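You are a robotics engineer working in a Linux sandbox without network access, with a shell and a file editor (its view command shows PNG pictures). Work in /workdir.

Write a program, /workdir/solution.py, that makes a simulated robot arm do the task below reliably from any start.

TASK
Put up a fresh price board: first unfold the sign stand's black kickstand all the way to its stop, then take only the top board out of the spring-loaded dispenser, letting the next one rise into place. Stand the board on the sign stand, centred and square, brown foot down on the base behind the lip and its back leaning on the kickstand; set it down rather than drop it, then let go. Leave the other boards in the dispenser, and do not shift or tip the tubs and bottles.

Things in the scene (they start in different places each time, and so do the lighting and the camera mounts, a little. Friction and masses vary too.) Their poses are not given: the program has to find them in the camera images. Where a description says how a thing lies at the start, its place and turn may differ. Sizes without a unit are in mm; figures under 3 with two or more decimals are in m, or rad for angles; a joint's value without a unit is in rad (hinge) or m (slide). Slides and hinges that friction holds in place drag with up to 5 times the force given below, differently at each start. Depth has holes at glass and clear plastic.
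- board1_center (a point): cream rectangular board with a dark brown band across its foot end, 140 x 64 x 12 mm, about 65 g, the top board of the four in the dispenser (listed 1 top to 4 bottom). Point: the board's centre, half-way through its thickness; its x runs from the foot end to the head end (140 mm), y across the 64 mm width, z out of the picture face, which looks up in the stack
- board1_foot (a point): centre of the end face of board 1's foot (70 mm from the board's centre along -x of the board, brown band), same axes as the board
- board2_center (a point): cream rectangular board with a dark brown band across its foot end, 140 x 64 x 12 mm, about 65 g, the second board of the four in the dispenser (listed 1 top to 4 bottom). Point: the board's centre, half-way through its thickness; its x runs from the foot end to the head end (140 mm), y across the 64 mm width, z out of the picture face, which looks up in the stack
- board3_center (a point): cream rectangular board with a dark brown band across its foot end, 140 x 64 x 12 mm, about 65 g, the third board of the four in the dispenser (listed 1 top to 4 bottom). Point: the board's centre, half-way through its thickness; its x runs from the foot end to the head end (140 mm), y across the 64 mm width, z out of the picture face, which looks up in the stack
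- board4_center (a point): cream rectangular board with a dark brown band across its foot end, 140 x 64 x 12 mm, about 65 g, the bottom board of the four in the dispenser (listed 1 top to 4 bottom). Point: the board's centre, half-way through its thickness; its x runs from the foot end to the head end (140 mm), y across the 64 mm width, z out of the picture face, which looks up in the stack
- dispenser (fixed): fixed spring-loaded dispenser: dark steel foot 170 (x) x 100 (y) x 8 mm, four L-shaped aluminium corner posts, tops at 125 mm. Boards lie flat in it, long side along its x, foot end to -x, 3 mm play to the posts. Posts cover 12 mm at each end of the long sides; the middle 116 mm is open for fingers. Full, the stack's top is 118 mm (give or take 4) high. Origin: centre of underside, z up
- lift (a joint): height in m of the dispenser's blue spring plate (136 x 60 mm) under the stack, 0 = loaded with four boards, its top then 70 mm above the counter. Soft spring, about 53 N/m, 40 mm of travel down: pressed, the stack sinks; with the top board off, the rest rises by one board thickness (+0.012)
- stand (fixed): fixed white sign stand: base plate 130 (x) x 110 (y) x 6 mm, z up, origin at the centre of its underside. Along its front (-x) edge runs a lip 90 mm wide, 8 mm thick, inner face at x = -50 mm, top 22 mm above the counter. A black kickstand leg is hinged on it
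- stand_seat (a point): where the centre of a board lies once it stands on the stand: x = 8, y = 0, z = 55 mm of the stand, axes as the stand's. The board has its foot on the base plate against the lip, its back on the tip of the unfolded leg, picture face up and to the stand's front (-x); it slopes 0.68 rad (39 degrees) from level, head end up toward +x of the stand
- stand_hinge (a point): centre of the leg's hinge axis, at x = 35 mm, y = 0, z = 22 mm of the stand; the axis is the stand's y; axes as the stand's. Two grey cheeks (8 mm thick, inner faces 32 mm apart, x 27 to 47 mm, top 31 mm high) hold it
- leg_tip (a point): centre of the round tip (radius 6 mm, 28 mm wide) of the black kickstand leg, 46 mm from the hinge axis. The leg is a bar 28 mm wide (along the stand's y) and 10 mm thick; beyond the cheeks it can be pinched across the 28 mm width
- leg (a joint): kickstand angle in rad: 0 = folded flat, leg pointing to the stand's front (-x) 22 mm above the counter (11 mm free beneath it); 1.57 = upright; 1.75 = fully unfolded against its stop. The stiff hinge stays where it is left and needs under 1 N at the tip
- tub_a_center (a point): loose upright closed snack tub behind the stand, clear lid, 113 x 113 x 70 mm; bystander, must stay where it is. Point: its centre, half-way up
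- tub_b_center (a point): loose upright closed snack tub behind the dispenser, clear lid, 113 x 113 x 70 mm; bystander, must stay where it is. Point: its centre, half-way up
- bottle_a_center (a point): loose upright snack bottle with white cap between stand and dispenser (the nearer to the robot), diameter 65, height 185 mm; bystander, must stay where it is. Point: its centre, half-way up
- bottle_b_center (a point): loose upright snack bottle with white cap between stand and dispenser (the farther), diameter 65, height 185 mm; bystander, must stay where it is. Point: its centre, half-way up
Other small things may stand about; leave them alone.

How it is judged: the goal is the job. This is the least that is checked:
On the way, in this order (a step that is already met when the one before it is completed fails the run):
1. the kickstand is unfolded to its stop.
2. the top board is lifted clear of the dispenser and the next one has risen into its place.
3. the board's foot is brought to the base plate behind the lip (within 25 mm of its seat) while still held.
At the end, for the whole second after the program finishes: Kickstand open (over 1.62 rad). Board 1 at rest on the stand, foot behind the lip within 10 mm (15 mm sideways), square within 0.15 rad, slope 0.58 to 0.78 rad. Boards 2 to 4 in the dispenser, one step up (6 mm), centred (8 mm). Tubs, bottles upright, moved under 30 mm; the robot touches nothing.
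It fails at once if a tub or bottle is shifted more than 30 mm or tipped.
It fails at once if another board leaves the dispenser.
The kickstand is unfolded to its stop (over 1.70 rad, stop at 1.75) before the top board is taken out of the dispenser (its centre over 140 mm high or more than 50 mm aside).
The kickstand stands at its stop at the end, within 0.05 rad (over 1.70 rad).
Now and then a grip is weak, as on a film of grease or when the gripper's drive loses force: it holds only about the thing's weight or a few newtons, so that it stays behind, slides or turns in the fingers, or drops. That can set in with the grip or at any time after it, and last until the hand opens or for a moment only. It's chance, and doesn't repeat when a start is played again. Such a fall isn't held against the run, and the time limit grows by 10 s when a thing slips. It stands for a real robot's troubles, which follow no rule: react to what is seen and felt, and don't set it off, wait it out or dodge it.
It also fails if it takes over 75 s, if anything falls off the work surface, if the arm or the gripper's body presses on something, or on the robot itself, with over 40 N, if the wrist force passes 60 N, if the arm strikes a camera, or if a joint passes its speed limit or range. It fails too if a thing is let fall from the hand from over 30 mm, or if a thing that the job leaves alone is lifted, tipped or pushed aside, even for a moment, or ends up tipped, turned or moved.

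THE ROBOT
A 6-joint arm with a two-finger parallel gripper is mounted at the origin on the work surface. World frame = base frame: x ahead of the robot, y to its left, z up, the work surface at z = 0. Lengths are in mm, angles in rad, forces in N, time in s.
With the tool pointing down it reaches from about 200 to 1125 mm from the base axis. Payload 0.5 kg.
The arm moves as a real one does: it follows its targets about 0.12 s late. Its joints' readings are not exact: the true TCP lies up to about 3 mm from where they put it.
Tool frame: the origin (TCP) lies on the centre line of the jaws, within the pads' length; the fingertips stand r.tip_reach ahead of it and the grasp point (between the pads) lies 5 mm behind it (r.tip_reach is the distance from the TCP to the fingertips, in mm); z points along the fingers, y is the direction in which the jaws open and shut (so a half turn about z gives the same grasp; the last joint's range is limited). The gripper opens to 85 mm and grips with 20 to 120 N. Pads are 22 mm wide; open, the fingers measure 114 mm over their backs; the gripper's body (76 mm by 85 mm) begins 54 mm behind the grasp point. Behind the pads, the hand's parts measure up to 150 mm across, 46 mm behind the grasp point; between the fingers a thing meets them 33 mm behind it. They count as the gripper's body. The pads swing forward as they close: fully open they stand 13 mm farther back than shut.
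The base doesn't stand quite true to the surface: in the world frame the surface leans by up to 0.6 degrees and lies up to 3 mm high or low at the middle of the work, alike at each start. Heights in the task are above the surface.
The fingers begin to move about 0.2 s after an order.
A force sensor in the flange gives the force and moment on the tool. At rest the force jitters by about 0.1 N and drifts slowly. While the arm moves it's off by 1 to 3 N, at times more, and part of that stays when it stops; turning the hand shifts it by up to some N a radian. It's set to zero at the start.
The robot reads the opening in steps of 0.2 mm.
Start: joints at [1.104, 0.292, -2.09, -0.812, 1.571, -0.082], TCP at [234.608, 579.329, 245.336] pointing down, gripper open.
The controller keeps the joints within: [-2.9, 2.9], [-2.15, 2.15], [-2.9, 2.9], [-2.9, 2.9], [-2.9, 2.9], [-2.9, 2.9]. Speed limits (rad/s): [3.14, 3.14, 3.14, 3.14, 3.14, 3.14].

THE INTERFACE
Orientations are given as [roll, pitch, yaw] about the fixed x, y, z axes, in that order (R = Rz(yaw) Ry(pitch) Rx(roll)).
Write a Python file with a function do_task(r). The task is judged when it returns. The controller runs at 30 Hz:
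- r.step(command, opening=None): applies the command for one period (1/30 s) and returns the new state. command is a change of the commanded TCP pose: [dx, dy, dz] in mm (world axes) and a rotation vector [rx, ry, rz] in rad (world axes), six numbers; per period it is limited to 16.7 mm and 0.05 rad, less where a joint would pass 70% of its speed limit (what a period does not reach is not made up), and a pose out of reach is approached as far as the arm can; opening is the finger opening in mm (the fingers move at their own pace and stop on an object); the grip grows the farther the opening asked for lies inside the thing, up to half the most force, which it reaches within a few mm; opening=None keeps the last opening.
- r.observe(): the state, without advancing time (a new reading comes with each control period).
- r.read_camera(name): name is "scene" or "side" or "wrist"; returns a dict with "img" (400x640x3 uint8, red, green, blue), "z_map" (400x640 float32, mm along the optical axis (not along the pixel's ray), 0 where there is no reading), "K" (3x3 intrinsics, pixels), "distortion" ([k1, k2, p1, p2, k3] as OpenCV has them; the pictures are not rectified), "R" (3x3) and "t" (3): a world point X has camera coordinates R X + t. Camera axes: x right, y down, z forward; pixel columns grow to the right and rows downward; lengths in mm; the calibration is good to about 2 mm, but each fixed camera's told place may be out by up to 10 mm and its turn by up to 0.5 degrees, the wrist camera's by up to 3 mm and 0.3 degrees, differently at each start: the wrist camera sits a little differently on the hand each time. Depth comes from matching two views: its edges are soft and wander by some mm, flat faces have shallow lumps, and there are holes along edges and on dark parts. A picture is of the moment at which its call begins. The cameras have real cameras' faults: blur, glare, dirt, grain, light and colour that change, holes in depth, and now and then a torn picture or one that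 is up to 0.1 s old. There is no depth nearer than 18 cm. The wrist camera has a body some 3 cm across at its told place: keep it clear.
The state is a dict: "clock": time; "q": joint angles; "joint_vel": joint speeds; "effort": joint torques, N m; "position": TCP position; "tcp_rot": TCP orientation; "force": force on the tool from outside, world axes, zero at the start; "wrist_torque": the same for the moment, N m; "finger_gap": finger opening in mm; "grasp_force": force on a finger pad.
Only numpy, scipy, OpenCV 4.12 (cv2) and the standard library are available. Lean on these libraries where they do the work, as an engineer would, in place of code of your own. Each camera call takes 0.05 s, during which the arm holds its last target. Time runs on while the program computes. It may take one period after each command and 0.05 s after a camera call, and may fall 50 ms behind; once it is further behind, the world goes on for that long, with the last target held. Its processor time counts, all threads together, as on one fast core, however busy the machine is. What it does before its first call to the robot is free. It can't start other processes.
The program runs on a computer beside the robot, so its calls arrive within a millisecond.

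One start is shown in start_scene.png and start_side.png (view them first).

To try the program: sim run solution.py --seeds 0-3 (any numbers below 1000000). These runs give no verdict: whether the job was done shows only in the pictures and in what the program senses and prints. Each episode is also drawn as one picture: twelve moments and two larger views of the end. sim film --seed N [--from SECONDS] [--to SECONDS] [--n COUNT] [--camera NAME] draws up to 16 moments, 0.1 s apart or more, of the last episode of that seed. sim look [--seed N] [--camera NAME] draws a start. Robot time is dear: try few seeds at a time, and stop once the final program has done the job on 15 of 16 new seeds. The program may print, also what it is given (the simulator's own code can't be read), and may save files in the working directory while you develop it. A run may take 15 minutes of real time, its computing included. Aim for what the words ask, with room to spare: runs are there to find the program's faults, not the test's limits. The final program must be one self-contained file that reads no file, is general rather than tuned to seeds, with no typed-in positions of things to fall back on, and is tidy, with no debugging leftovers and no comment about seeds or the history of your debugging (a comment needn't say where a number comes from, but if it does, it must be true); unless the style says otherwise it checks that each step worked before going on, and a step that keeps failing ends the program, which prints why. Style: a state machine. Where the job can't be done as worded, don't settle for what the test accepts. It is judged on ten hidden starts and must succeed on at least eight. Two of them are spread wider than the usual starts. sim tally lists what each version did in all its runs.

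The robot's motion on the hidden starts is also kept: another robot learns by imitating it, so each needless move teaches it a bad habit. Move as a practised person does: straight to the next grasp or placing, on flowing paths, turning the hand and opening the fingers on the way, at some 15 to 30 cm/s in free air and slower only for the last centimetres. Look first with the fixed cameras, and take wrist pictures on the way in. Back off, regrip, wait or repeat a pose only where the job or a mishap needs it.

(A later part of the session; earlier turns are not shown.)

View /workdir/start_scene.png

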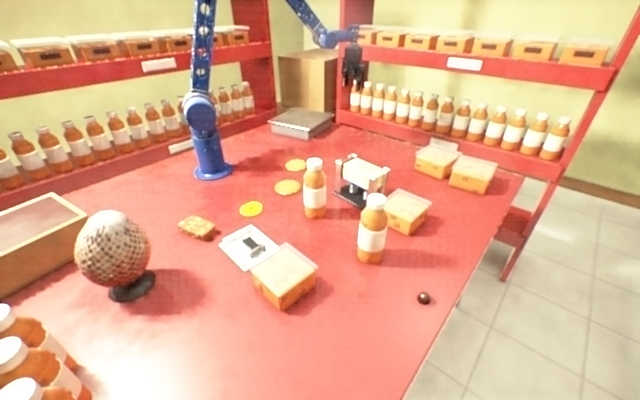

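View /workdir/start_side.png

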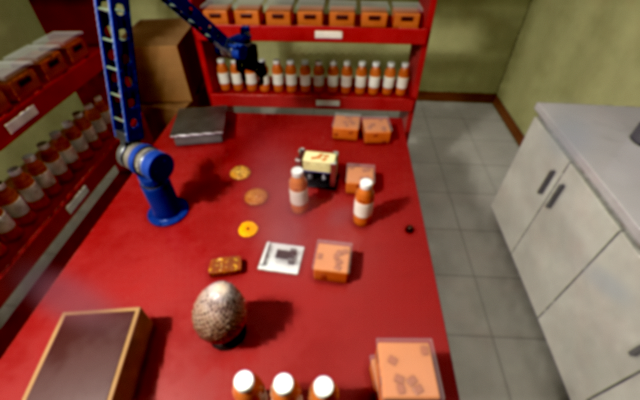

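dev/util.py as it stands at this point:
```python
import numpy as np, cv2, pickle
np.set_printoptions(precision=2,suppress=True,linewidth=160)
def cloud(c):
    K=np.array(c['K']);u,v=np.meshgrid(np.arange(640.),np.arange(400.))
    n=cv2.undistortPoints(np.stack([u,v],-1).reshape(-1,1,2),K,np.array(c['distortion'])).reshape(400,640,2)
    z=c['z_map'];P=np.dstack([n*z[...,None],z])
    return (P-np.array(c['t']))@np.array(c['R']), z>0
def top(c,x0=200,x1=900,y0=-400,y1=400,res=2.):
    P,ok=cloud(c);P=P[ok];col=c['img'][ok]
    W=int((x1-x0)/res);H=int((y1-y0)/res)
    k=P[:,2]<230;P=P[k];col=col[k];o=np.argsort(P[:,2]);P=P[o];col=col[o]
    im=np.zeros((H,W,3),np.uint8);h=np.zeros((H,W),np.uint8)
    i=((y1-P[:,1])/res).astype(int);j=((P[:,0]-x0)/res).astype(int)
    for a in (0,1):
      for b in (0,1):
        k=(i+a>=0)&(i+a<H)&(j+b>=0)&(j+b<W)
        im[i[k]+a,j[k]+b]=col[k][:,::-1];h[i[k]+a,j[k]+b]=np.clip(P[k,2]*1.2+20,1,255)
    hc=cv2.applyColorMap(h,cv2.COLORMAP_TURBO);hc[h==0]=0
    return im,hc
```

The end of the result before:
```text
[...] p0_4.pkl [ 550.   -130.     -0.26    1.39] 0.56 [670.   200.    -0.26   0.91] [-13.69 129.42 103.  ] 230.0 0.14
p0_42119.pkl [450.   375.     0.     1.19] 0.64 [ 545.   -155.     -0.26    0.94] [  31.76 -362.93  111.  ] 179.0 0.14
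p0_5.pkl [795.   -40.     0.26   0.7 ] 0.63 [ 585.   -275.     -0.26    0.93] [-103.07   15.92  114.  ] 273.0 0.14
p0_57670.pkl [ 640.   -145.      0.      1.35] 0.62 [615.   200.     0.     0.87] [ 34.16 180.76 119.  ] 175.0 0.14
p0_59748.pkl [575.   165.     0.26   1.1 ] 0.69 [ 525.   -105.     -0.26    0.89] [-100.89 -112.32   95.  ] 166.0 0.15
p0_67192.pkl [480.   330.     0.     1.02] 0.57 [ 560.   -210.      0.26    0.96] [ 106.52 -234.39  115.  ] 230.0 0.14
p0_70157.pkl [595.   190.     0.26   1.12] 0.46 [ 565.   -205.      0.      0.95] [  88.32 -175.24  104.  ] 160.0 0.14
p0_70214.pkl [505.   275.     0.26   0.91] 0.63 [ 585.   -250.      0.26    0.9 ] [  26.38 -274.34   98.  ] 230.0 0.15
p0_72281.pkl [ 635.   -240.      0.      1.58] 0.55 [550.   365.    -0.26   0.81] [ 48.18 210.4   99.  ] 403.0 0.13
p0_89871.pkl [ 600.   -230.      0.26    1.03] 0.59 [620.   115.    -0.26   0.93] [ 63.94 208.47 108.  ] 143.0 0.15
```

```bash
cd /workdir/dev; cat > p1_body.py <<'E'

import pickle
def do_task(r):
    shots={n:r.read_camera(n) for n in ("scene","side","wrist")}
    c,dd,b,pl=survey([View(shots['scene']),View(shots['side'])])
    if c[0,0]>760: c=c[1:]
    s=r.observe(); st={'p':np.array(s['position']),'R':Rotation.from_euler('xyz',s['tcp_rot'])}
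    log=[];pics=[]
    def move(p,yaw,T,op=None,snap=None):
        p0,R0=st['p'],st['R'];R1=Rotation.from_euler('xyz',[np.pi,0,yaw]);rv=(R1*R0.inv()).as_rotvec()
        n=int(T*30)
        for i in range(1,n+1):
            u=i/n;u=u*u*(3-2*u)
            pp=p0+(np.array(p)-p0)*u;RR=Rotation.from_rotvec(rv*u)*R0
            s=r.step([*(pp-st['p']),*(RR*st['R'].inv()).as_rotvec()],op);st['p'],st['R']=pp,RR
            log.append((pp,s))
            if snap and i in snap: pic('mv')
    def pic(tag):
        s=r.observe();pics.append((tag,r.read_camera('wrist'),s))
    move([c[0,0]+10,c[0,1],235],c[0,2],max(1.5,np.linalg.norm(st['p'][:2]-c[0,:2])/280));pic('s_early')
    move(st['p'],c[0,2],.3);pic('s_hi')
    move([c[0,0]+10,c[0,1],130],c[0,2],1.0,snap=(12,));move(st['p'],c[0,2],.3);pic('s_lo')
    move([c[0,0]+10,c[0,1],235],c[0,2],0.8,45)
    move([dd[0]-10,dd[1],235],dd[2],1.8,85);move(st['p'],dd[2],.3);pic('d_hi')
    n=int(abs(shots['scene']['t'][0])*1000)%100000
    pickle.dump((shots,pics,log),open(f'/workdir/dev/p1_{n}.pkl','wb'));print(n)
E
cat vis1.py p1_body.py > probe1.py; cd ..; sim run dev/probe1.py --seeds 0-7; ls pics; cd dev; python3 -c "
from util import *
import glob
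w=[]
for f in sorted(glob.glob('p1_*.pkl')):
    sh,pics,log=pickle.load(open(f,'rb'))
    row=[]
    for t,c,s in pics:
        if t in('s_hi','d_hi'):
            P,ok=cloud(c);h=P[...,2]
            h=(h+10)*6 if t=='s_hi' else (h-100)*7
            hc=cv2.applyColorMap(np.clip(h,0,255).astype(np.uint8),cv2.COLORMAP_TURBO);hc[~ok]=0
            row+=[c['img'][50:350,120:560,::-1],hc[50:350,120:560]]
    w.append(np.hstack(row))
cv2.imwrite('b.png',np.vstack(w[:4]));cv2.imwrite('c.png',np.vstack(w[4:]))
for p,s in log[:110:4]: print(round(s['clock'],2),p,s['position']-p,s['force'],s['finger_gap'])
"
```

View /workdir/dev/b.png

View /workdir/dev/c.png

```text
seed 0: ran (8.9 s, 0.1 s of it while the program computed)
  peaks (forces smoothed over 0.04 s; joint_speed as a share of its limit): {'wrist_N': 0.95, 'joint_speed': 0.31}
  printed:
    46230
seed 1: ran (8.01 s, 0.11 s of it while the program computed)
  peaks (forces smoothed over 0.04 s; joint_speed as a share of its limit): {'wrist_N': 0.94, 'joint_speed': 0.3}
  printed:
    57331
seed 2: ran (9.52 s, 0.09 s of it while the program computed)
  peaks (forces smoothed over 0.04 s; joint_speed as a share of its limit): {'wrist_N': 1.36, 'joint_speed': 0.32}
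  printed:
    41637
seed 3: ran (8.27 s, 0.1 s of it while the program computed)
  peaks (forces smoothed over 0.04 s; joint_speed as a share of its limit): {'wrist_N': 1.05, 'joint_speed': 0.25}
  printed:
    43420
seed 4: ran (9.07 s, 0.1 s of it while the program computed)
  peaks (forces smoothed over 0.04 s; joint_speed as a share of its limit): {'wrist_N': 1.0, 'joint_speed': 0.3}
  printed:
    33260
seed 5: ran (8.37 s, 0.1 s of it while the program computed)
  peaks (forces smoothed over 0.04 s; joint_speed as a share of its limit): {'wrist_N': 1.11, 'joint_speed': 0.23}
  printed:
    61691
seed 6: ran (9.23 s, 0.1 s of it while the program computed)
  peaks (forces smoothed over 0.04 s; joint_speed as a share of its limit): {'wrist_N': 1.09, 'joint_speed': 0.27}
  printed:
    57670
seed 7: ran (8.19 s, 0.09 s of it while the program computed)
  peaks (forces smoothed over 0.04 s; joint_speed as a share of its limit): {'wrist_N': 1.0, 'joint_speed': 0.25}
  printed:
    59748
seed 0 drawn, picture: /workdir/pics/film_28_0.png
seed 1 drawn, picture: /workdir/pics/film_28_1.png
seed 2 drawn, picture: /workdir/pics/film_28_2.png
seed 3 drawn, picture: /workdir/pics/film_28_3.png
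seed 4 drawn, picture: /workdir/pics/film_28_4.png
seed 5 drawn, picture: /workdir/pics/film_28_5.png
seed 6 drawn, picture: /workdir/pics/film_28_6.png
seed 7 drawn, picture: /workdir/pics/film_28_7.png
8 run
film_28_0.png
film_28_1.png
film_28_2.png
film_28_3.png
film_28_4.png
film_28_5.png
film_28_6.png
film_28_7.png
0.28 [234.56 578.28 244.13] [-0.31  0.31  0.01] [-0.05  0.01 -0.23] 85.32000000000001
0.42 [242.27 571.14 243.97] [-7.23  7.11  0.19] [-0.44  0.98 -0.27] 85.32000000000001
0.55 [259.11 555.55 243.62] [-14.74  15.2    1.19] [-1.01  0.37  0.23] 85.32000000000001
0.68 [283.67 532.8  243.1 ] [-20.79  20.54   1.38] [ 1.06  0.61 -0.2 ] 85.32000000000001
0.82 [314.54 504.2  242.46] [-25.85  25.37   1.63] [ 1.31  1.22 -0.62] 85.32000000000001
0.95 [350.34 471.05 241.71] [-29.9   29.35   1.83] [0.63 1.66 1.18] 85.32000000000001
1.08 [389.64 434.65 240.88] [-32.88  32.24   1.95] [-0.91  1.28  0.74] 85.32000000000001
1.22 [431.06 396.3  240.01] [-34.68  34.06   2.11] [-0.27  1.49  1.05] 85.32000000000001
1.35 [473.17 357.29 239.13] [-37.21  33.22   3.17] [ 2.06 -0.07 -1.53] 85.32000000000001
1.48 [514.58 318.94 238.26] [-38.05  32.2    5.14] [ 3.74 -0.56 -0.98] 85.32000000000001
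1.62 [553.88 282.54 237.44] [-35.99  31.06   6.28] [ 5.03  2.14 -1.29] 85.32000000000001
1.75 [589.68 249.39 236.68] [-33.17  28.44   6.4 ] [ 3.56 -2.21  2.49] 85.32000000000001
1.88 [620.56 220.79 236.04] [-29.04  24.61   6.47] [ 3.98 -1.11  0.21] 85.32000000000001
2.02 [645.12 198.04 235.52] [-23.69  19.63   6.48] [ 5.98 -2.16  1.48] 85.32000000000001
2.15 [661.95 182.45 235.17] [-16.94  13.48   6.21] [ 5.13 -1.58  1.48] 85.32000000000001
2.28 [669.66 175.31 235.01] [-7.8   6.42  4.54] [ 5.44 -2.61  0.  ] 85.32000000000001
2.47 [670. 175. 235.] [-0.54  0.79  1.85] [ 5.06 -2.37  0.15] 85.32000000000001
2.6 [670. 175. 235.] [-0.16  0.82  1.21] [ 5.53 -2.47  0.23] 85.32000000000001
2.78 [670.   175.   233.66] [0.16 0.89 2.47] [ 5.24 -2.58  0.28] 85.32000000000001
2.92 [670.   175.   224.08] [0.66 0.92 9.65] [ 5.63 -2.63 -0.2 ] 85.32000000000001
3.05 [670.   175.   207.78] [ 3.78  1.5  18.05] [ 5.74 -2.69  0.11] 85.32000000000001
3.23 [670.   175.   187.74] [ 0.99  0.99 13.58] [ 5.94 -2.66  0.84] 85.32000000000001
3.37 [670.   175.   166.96] [ 1.27  1.   18.52] [ 5.82 -1.68  1.39] 85.32000000000001
3.5 [670.   175.   148.42] [ 0.75  0.92 16.56] [ 4.82 -3.03 -0.57] 85.32000000000001
3.63 [670.  175.  135.1] [ 0.41  0.86 11.76] [ 4.78 -2.04 -0.84] 85.32000000000001
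3.77 [670. 175. 130.] [0.1  0.79 4.63] [ 5.79 -3.18 -0.21] 85.32000000000001
3.9 [670. 175. 130.] [0.18 0.82 0.91] [ 5.3  -2.32 -0.35] 85.32000000000001
4.03 [670. 175. 130.] [0.43 0.85 1.05] [ 5.42 -2.56  0.55] 85.32000000000001
```

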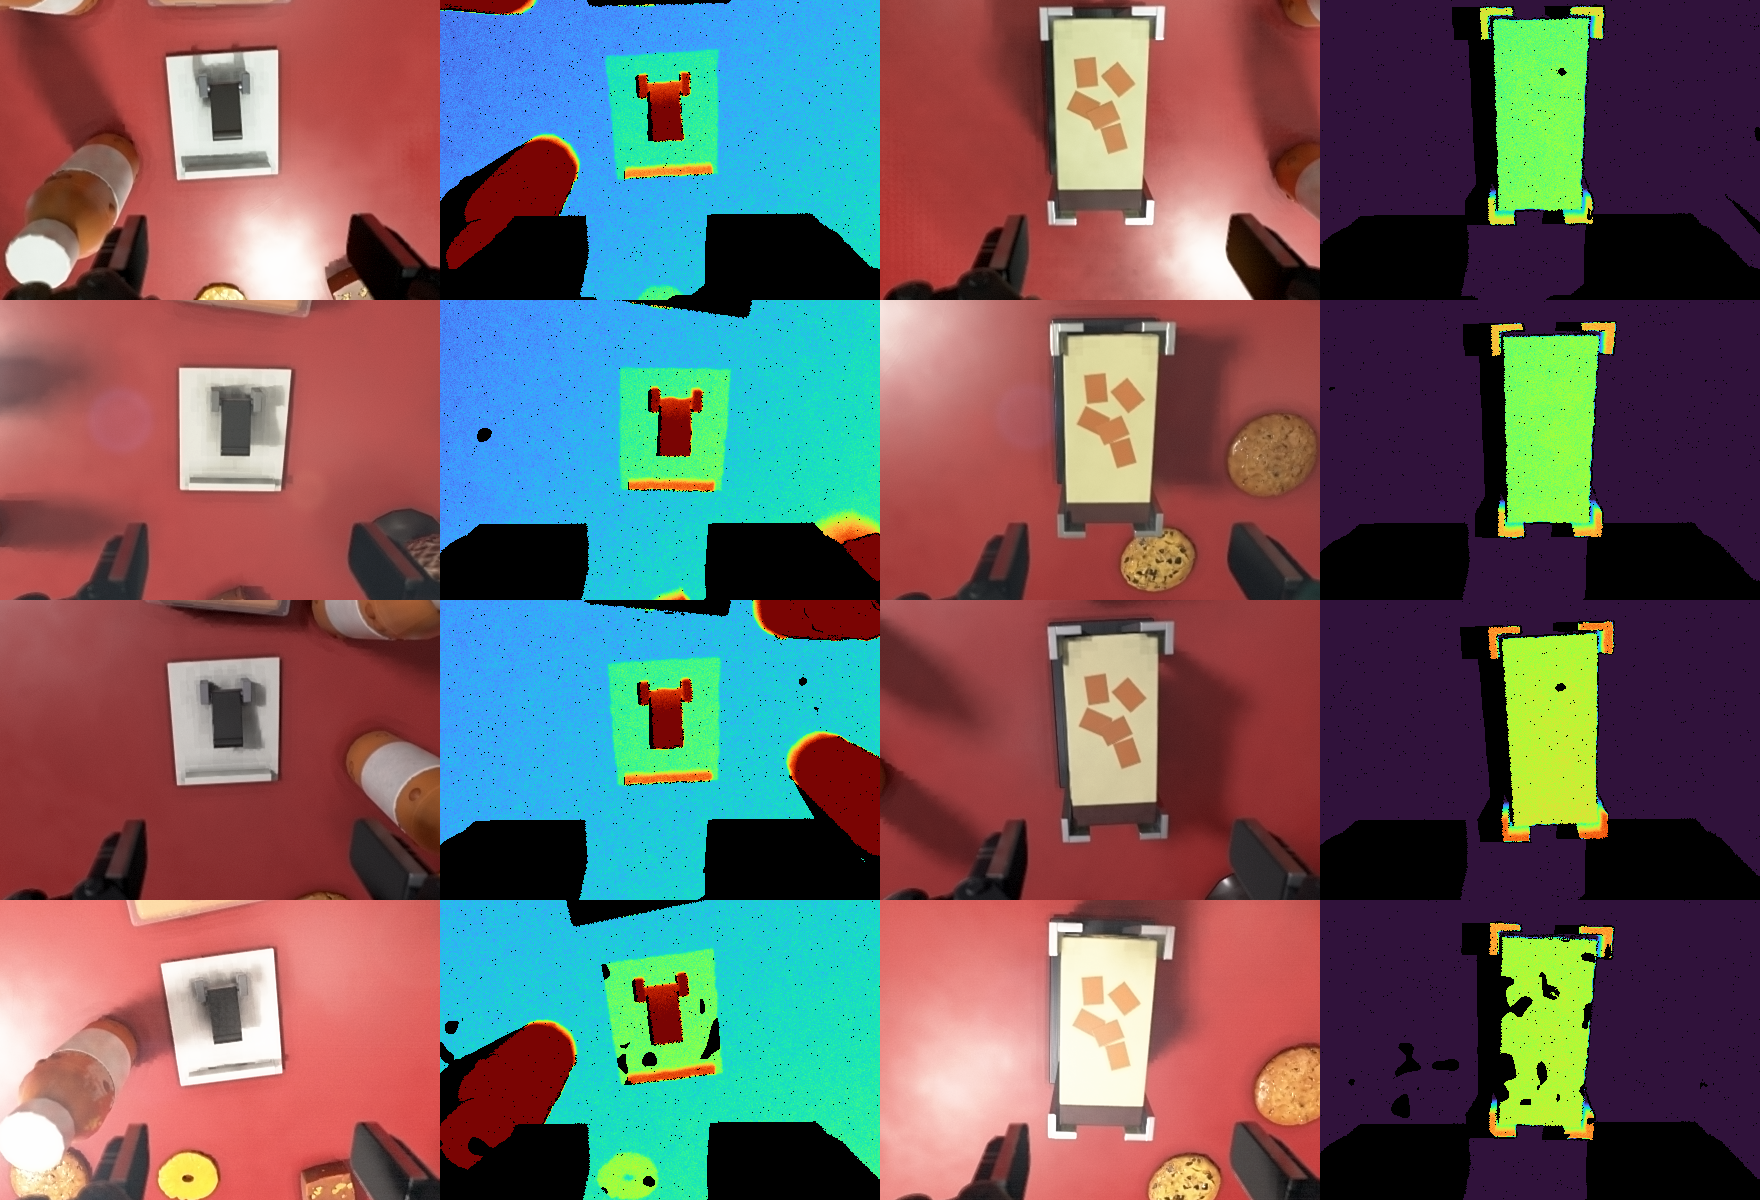

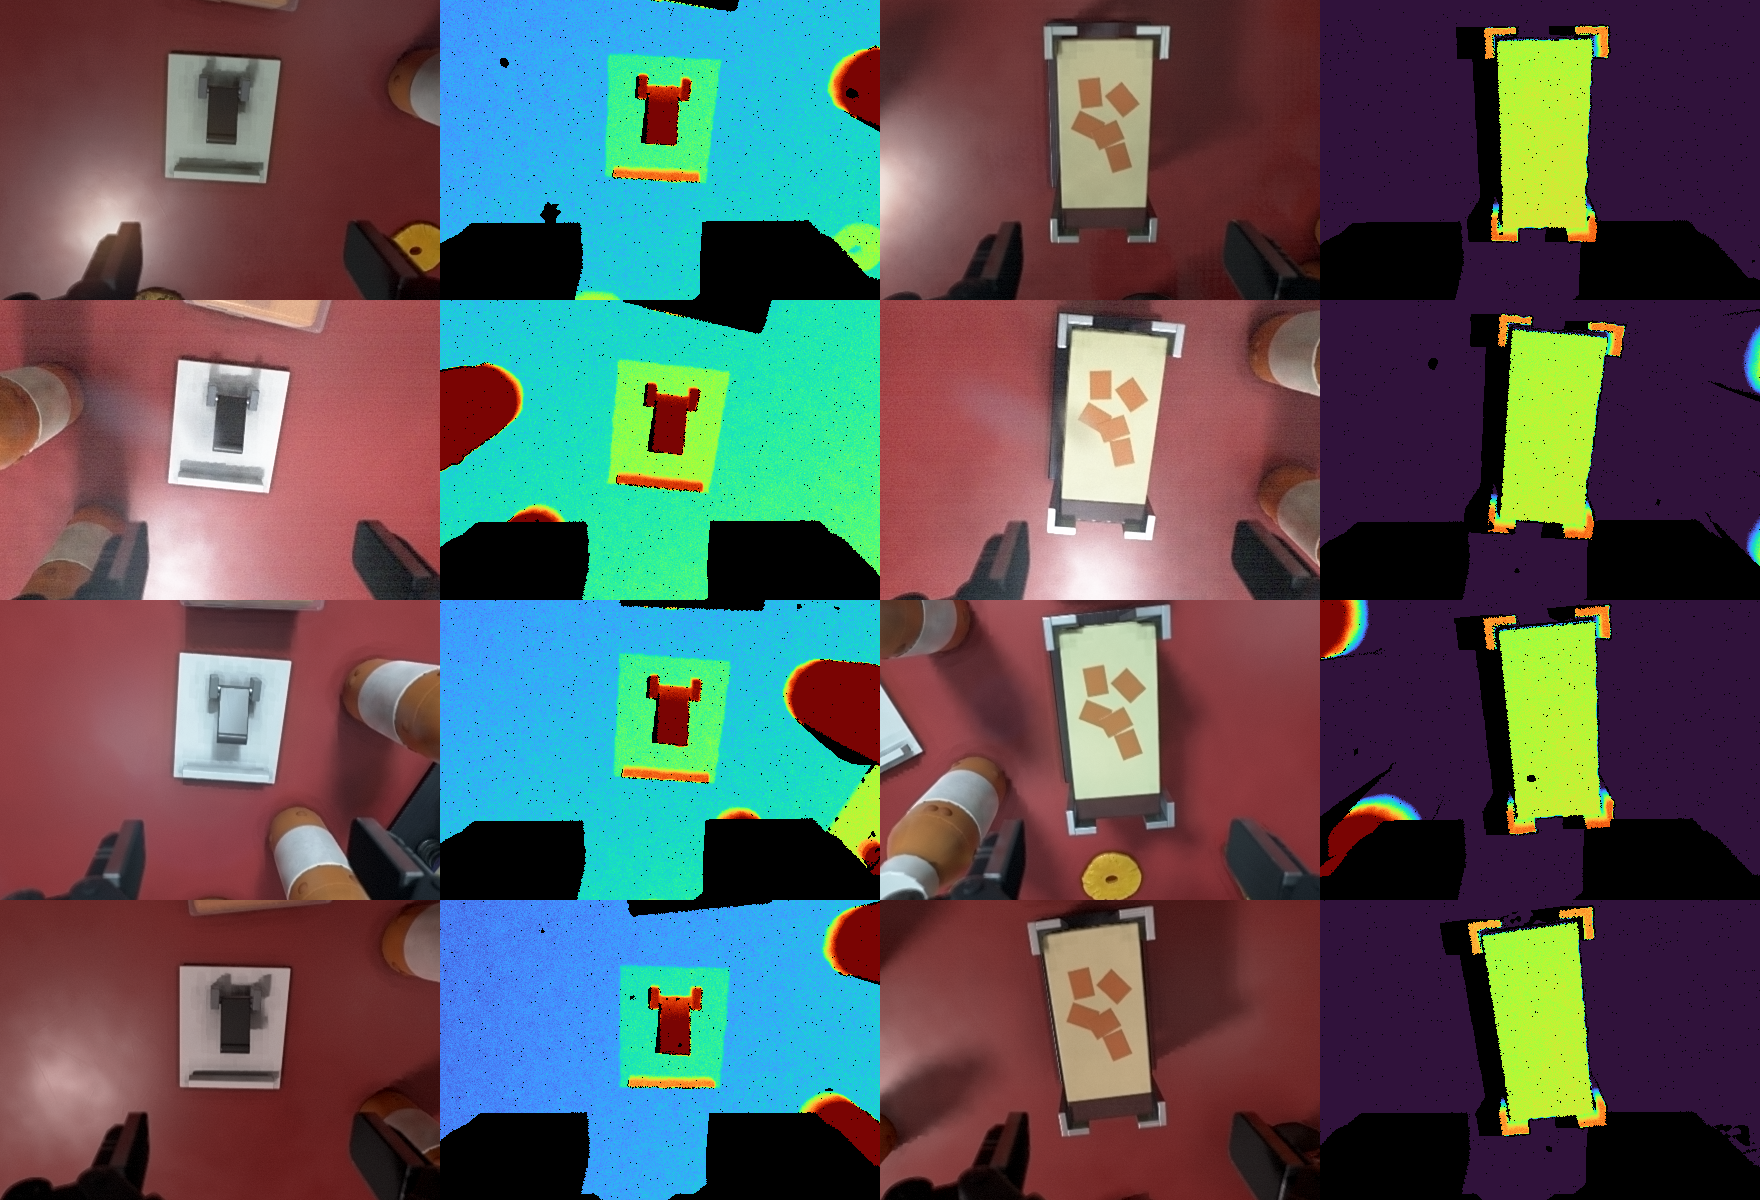

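View /workdir/pics/film_28_2.png

```bash
cd /workdir/dev; python3 -c "
from util import *
from scipy.spatial.transform import Rotation as Ro
import glob
w=[]
for f in sorted(glob.glob('p1_*.pkl')):
    sh,pics,log=pickle.load(open(f,'rb'))
    for t,c,s in pics[:3]+pics[-1:]:
        R=Ro.from_euler('xyz',s['tcp_rot']).as_matrix();eye=-np.array(c['R']).T@c['t']
        print(f,t,(eye-s['position'])@R,(np.array(c['R'])@R).ravel().round(4)*100)
    w.append(cv2.resize(sh['wrist']['img'][245:345,220:540,::-1],None,fx=3,fy=3,interpolation=cv2.INTER_CUBIC))
print([ (round(s['clock'],2),s['finger_gap']) for p,s in log[-85:-10:2]])
cv2.imwrite('b.png',np.vstack([np.hstack(w[i:i+2]) for i in range(0,8,2)]))
"
```

View /workdir/dev/b.png

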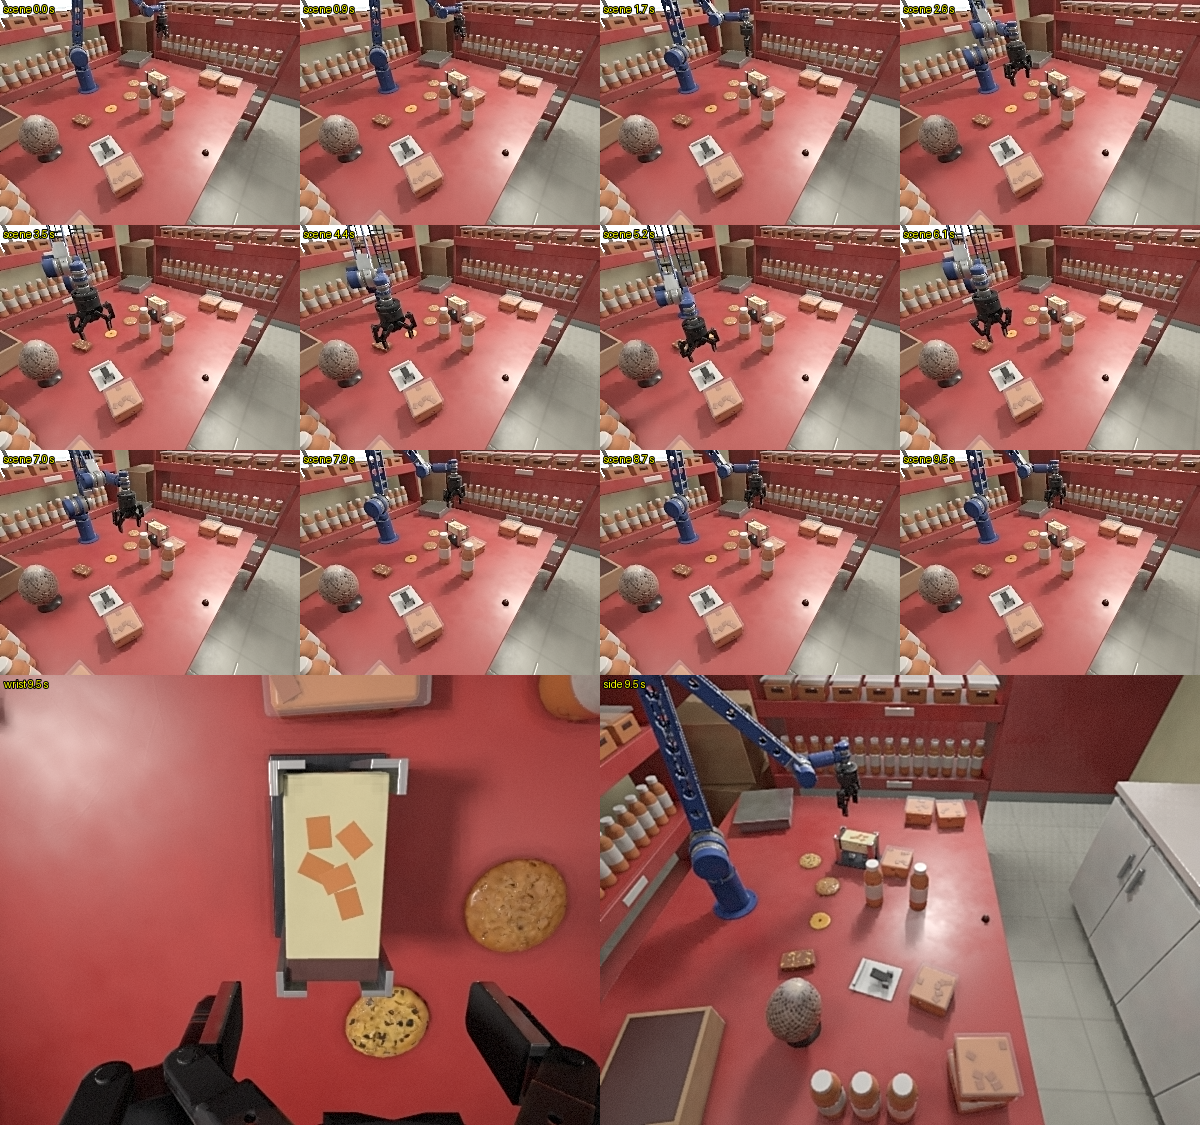

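```text
p1_33260.pkl s_early [  82.73  -20.47 -129.33] [  0.1  100.    -0.02 -94.73   0.09 -32.02 -32.02   0.05  94.73]
p1_33260.pkl s_hi [  82.67  -20.47 -129.3 ] [  0.1  100.    -0.02 -94.73   0.09 -32.03 -32.03   0.05  94.73]
p1_33260.pkl mv [  83.07  -20.47 -133.97] [  0.11 100.    -0.03 -94.77   0.09 -31.92 -31.92   0.06  94.77]
p1_33260.pkl d_hi [  82.73  -20.48 -129.31] [  0.1  100.    -0.02 -94.73   0.09 -32.03 -32.03   0.05  94.73]
p1_41637.pkl s_early [  82.72  -20.48 -129.32] [  0.11 100.    -0.02 -94.73   0.09 -32.03 -32.03   0.05  94.73]
p1_41637.pkl s_hi [  82.68  -20.51 -129.26] [  0.11 100.    -0.02 -94.73   0.09 -32.03 -32.03   0.05  94.73]
p1_41637.pkl mv [  83.33  -20.31 -139.06] [  0.11 100.    -0.07 -94.78   0.08 -31.87 -31.87   0.1   94.78]
p1_41637.pkl d_hi [  82.73  -20.47 -129.32] [  0.1  100.    -0.02 -94.73   0.09 -32.03 -32.03   0.05  94.73]
p1_43420.pkl s_early [  82.73  -20.49 -129.31] [  0.1  100.    -0.02 -94.73   0.09 -32.03 -32.03   0.05  94.73]
p1_43420.pkl s_hi [  82.72  -20.49 -129.32] [  0.1  100.    -0.02 -94.73   0.09 -32.03 -32.03   0.05  94.73]
p1_43420.pkl mv [  82.73  -20.48 -129.32] [  0.1  100.    -0.02 -94.73   0.09 -32.03 -32.03   0.05  94.73]
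p1_43420.pkl d_hi [  82.72  -20.48 -129.32] [  0.1  100.    -0.02 -94.73   0.09 -32.03 -32.03   0.05  94.73]
p1_46230.pkl s_early [  79.24  -27.01 -130.16] [  1.   100.    -0.06 -94.77   0.93 -31.9  -31.9    0.37  94.78]
p1_46230.pkl s_hi [  82.72  -20.48 -129.29] [  0.1  100.    -0.02 -94.73   0.09 -32.03 -32.03   0.05  94.73]
p1_46230.pkl mv [  82.94  -20.42 -133.8 ] [  0.11 100.    -0.05 -94.76   0.09 -31.95 -31.95   0.08  94.76]
p1_46230.pkl d_hi [  82.73  -20.47 -129.31] [  0.1  100.    -0.02 -94.73   0.09 -32.03 -32.03   0.05  94.73]
p1_57331.pkl s_early [  79.7   -25.86 -129.34] [  1.36  99.99  -0.02 -94.72   1.28 -32.05 -32.04   0.46  94.73]
p1_57331.pkl s_hi [  82.49  -20.42 -129.58] [  0.11 100.    -0.01 -94.74   0.1  -31.99 -31.99   0.04  94.74]
p1_57331.pkl mv [  82.98  -20.54 -134.81] [  0.11 100.     0.   -94.76   0.1  -31.94 -31.94   0.03  94.76]
p1_57331.pkl d_hi [  82.73  -20.49 -129.31] [  0.1  100.    -0.02 -94.73   0.09 -32.03 -32.03   0.05  94.73]
p1_57670.pkl s_early [  82.72  -20.48 -129.3 ] [  0.1  100.    -0.02 -94.73   0.09 -32.03 -32.03   0.05  94.73]
p1_57670.pkl s_hi [  82.73  -20.48 -129.31] [  0.11 100.    -0.02 -94.73   0.09 -32.03 -32.03   0.06  94.73]
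p1_57670.pkl mv [  83.24  -20.33 -138.08] [  0.11 100.    -0.06 -94.78   0.08 -31.89 -31.89   0.09  94.78]
p1_57670.pkl d_hi [  82.71  -20.48 -129.33] [  0.1  100.    -0.02 -94.73   0.09 -32.03 -32.03   0.05  94.73]
p1_59748.pkl s_early [  82.72  -20.47 -129.32] [  0.1  100.    -0.02 -94.73   0.09 -32.03 -32.03   0.05  94.73]
p1_59748.pkl s_hi [  82.72  -20.48 -129.3 ] [  0.1  100.    -0.02 -94.73   0.09 -32.03 -32.03   0.05  94.73]
p1_59748.pkl mv [  83.16  -20.45 -135.07] [  0.1  100.    -0.03 -94.77   0.09 -31.91 -31.91   0.06  94.77]
p1_59748.pkl d_hi [  82.73  -20.47 -129.35] [  0.09 100.    -0.02 -94.73   0.08 -32.02 -32.02   0.05  94.73]
p1_61691.pkl s_early [  79.29  -22.6  -129.98] [  0.91 100.     0.02 -94.75   0.87 -31.97 -31.97   0.27  94.75]
p1_61691.pkl s_hi [  82.74  -20.48 -129.31] [  0.1  100.    -0.02 -94.73   0.09 -32.03 -32.03   0.05  94.73]
p1_61691.pkl mv [  82.73  -20.48 -129.32] [  0.11 100.    -0.02 -94.73   0.09 -32.03 -32.03   0.06  94.73]
p1_61691.pkl d_hi [  82.72  -20.49 -129.33] [  0.1  100.    -0.02 -94.73   0.09 -32.02 -32.02   0.05  94.73]
[(4.22, 85.32000000000001), (4.28, 85.32000000000001), (4.35, 81.9), (4.42, 73.26), (4.48, 63.9), (4.55, 54.18000000000001), (4.62, 45.540000000000006), (4.68, 45.00000000000001), (4.75, 45.00000000000001), (4.82, 45.00000000000001), (4.88, 45.00000000000001), (4.95, 45.00000000000001), (5.02, 45.00000000000001), (5.08, 45.00000000000001), (5.15, 48.6), (5.22, 58.14000000000001), (5.28, 67.68), (5.35, 76.86000000000001), (5.42, 84.42000000000002), (5.48, 84.96000000000001), (5.55, 84.96000000000001), (5.62, 84.96000000000001), (5.68, 84.96000000000001), (5.75, 84.96000000000001), (5.82, 84.96000000000001), (5.88, 84.96000000000001), (5.95, 84.96000000000001), (6.02, 84.96000000000001), (6.08, 84.96000000000001), (6.15, 84.96000000000001), (6.22, 84.96000000000001), (6.28, 84.96000000000001), (6.35, 84.96000000000001), (6.42, 84.96000000000001), (6.48, 84.96000000000001), (6.55, 84.96000000000001),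 (6.62, 84.96000000000001), (6.68, 84.96000000000001)]
```

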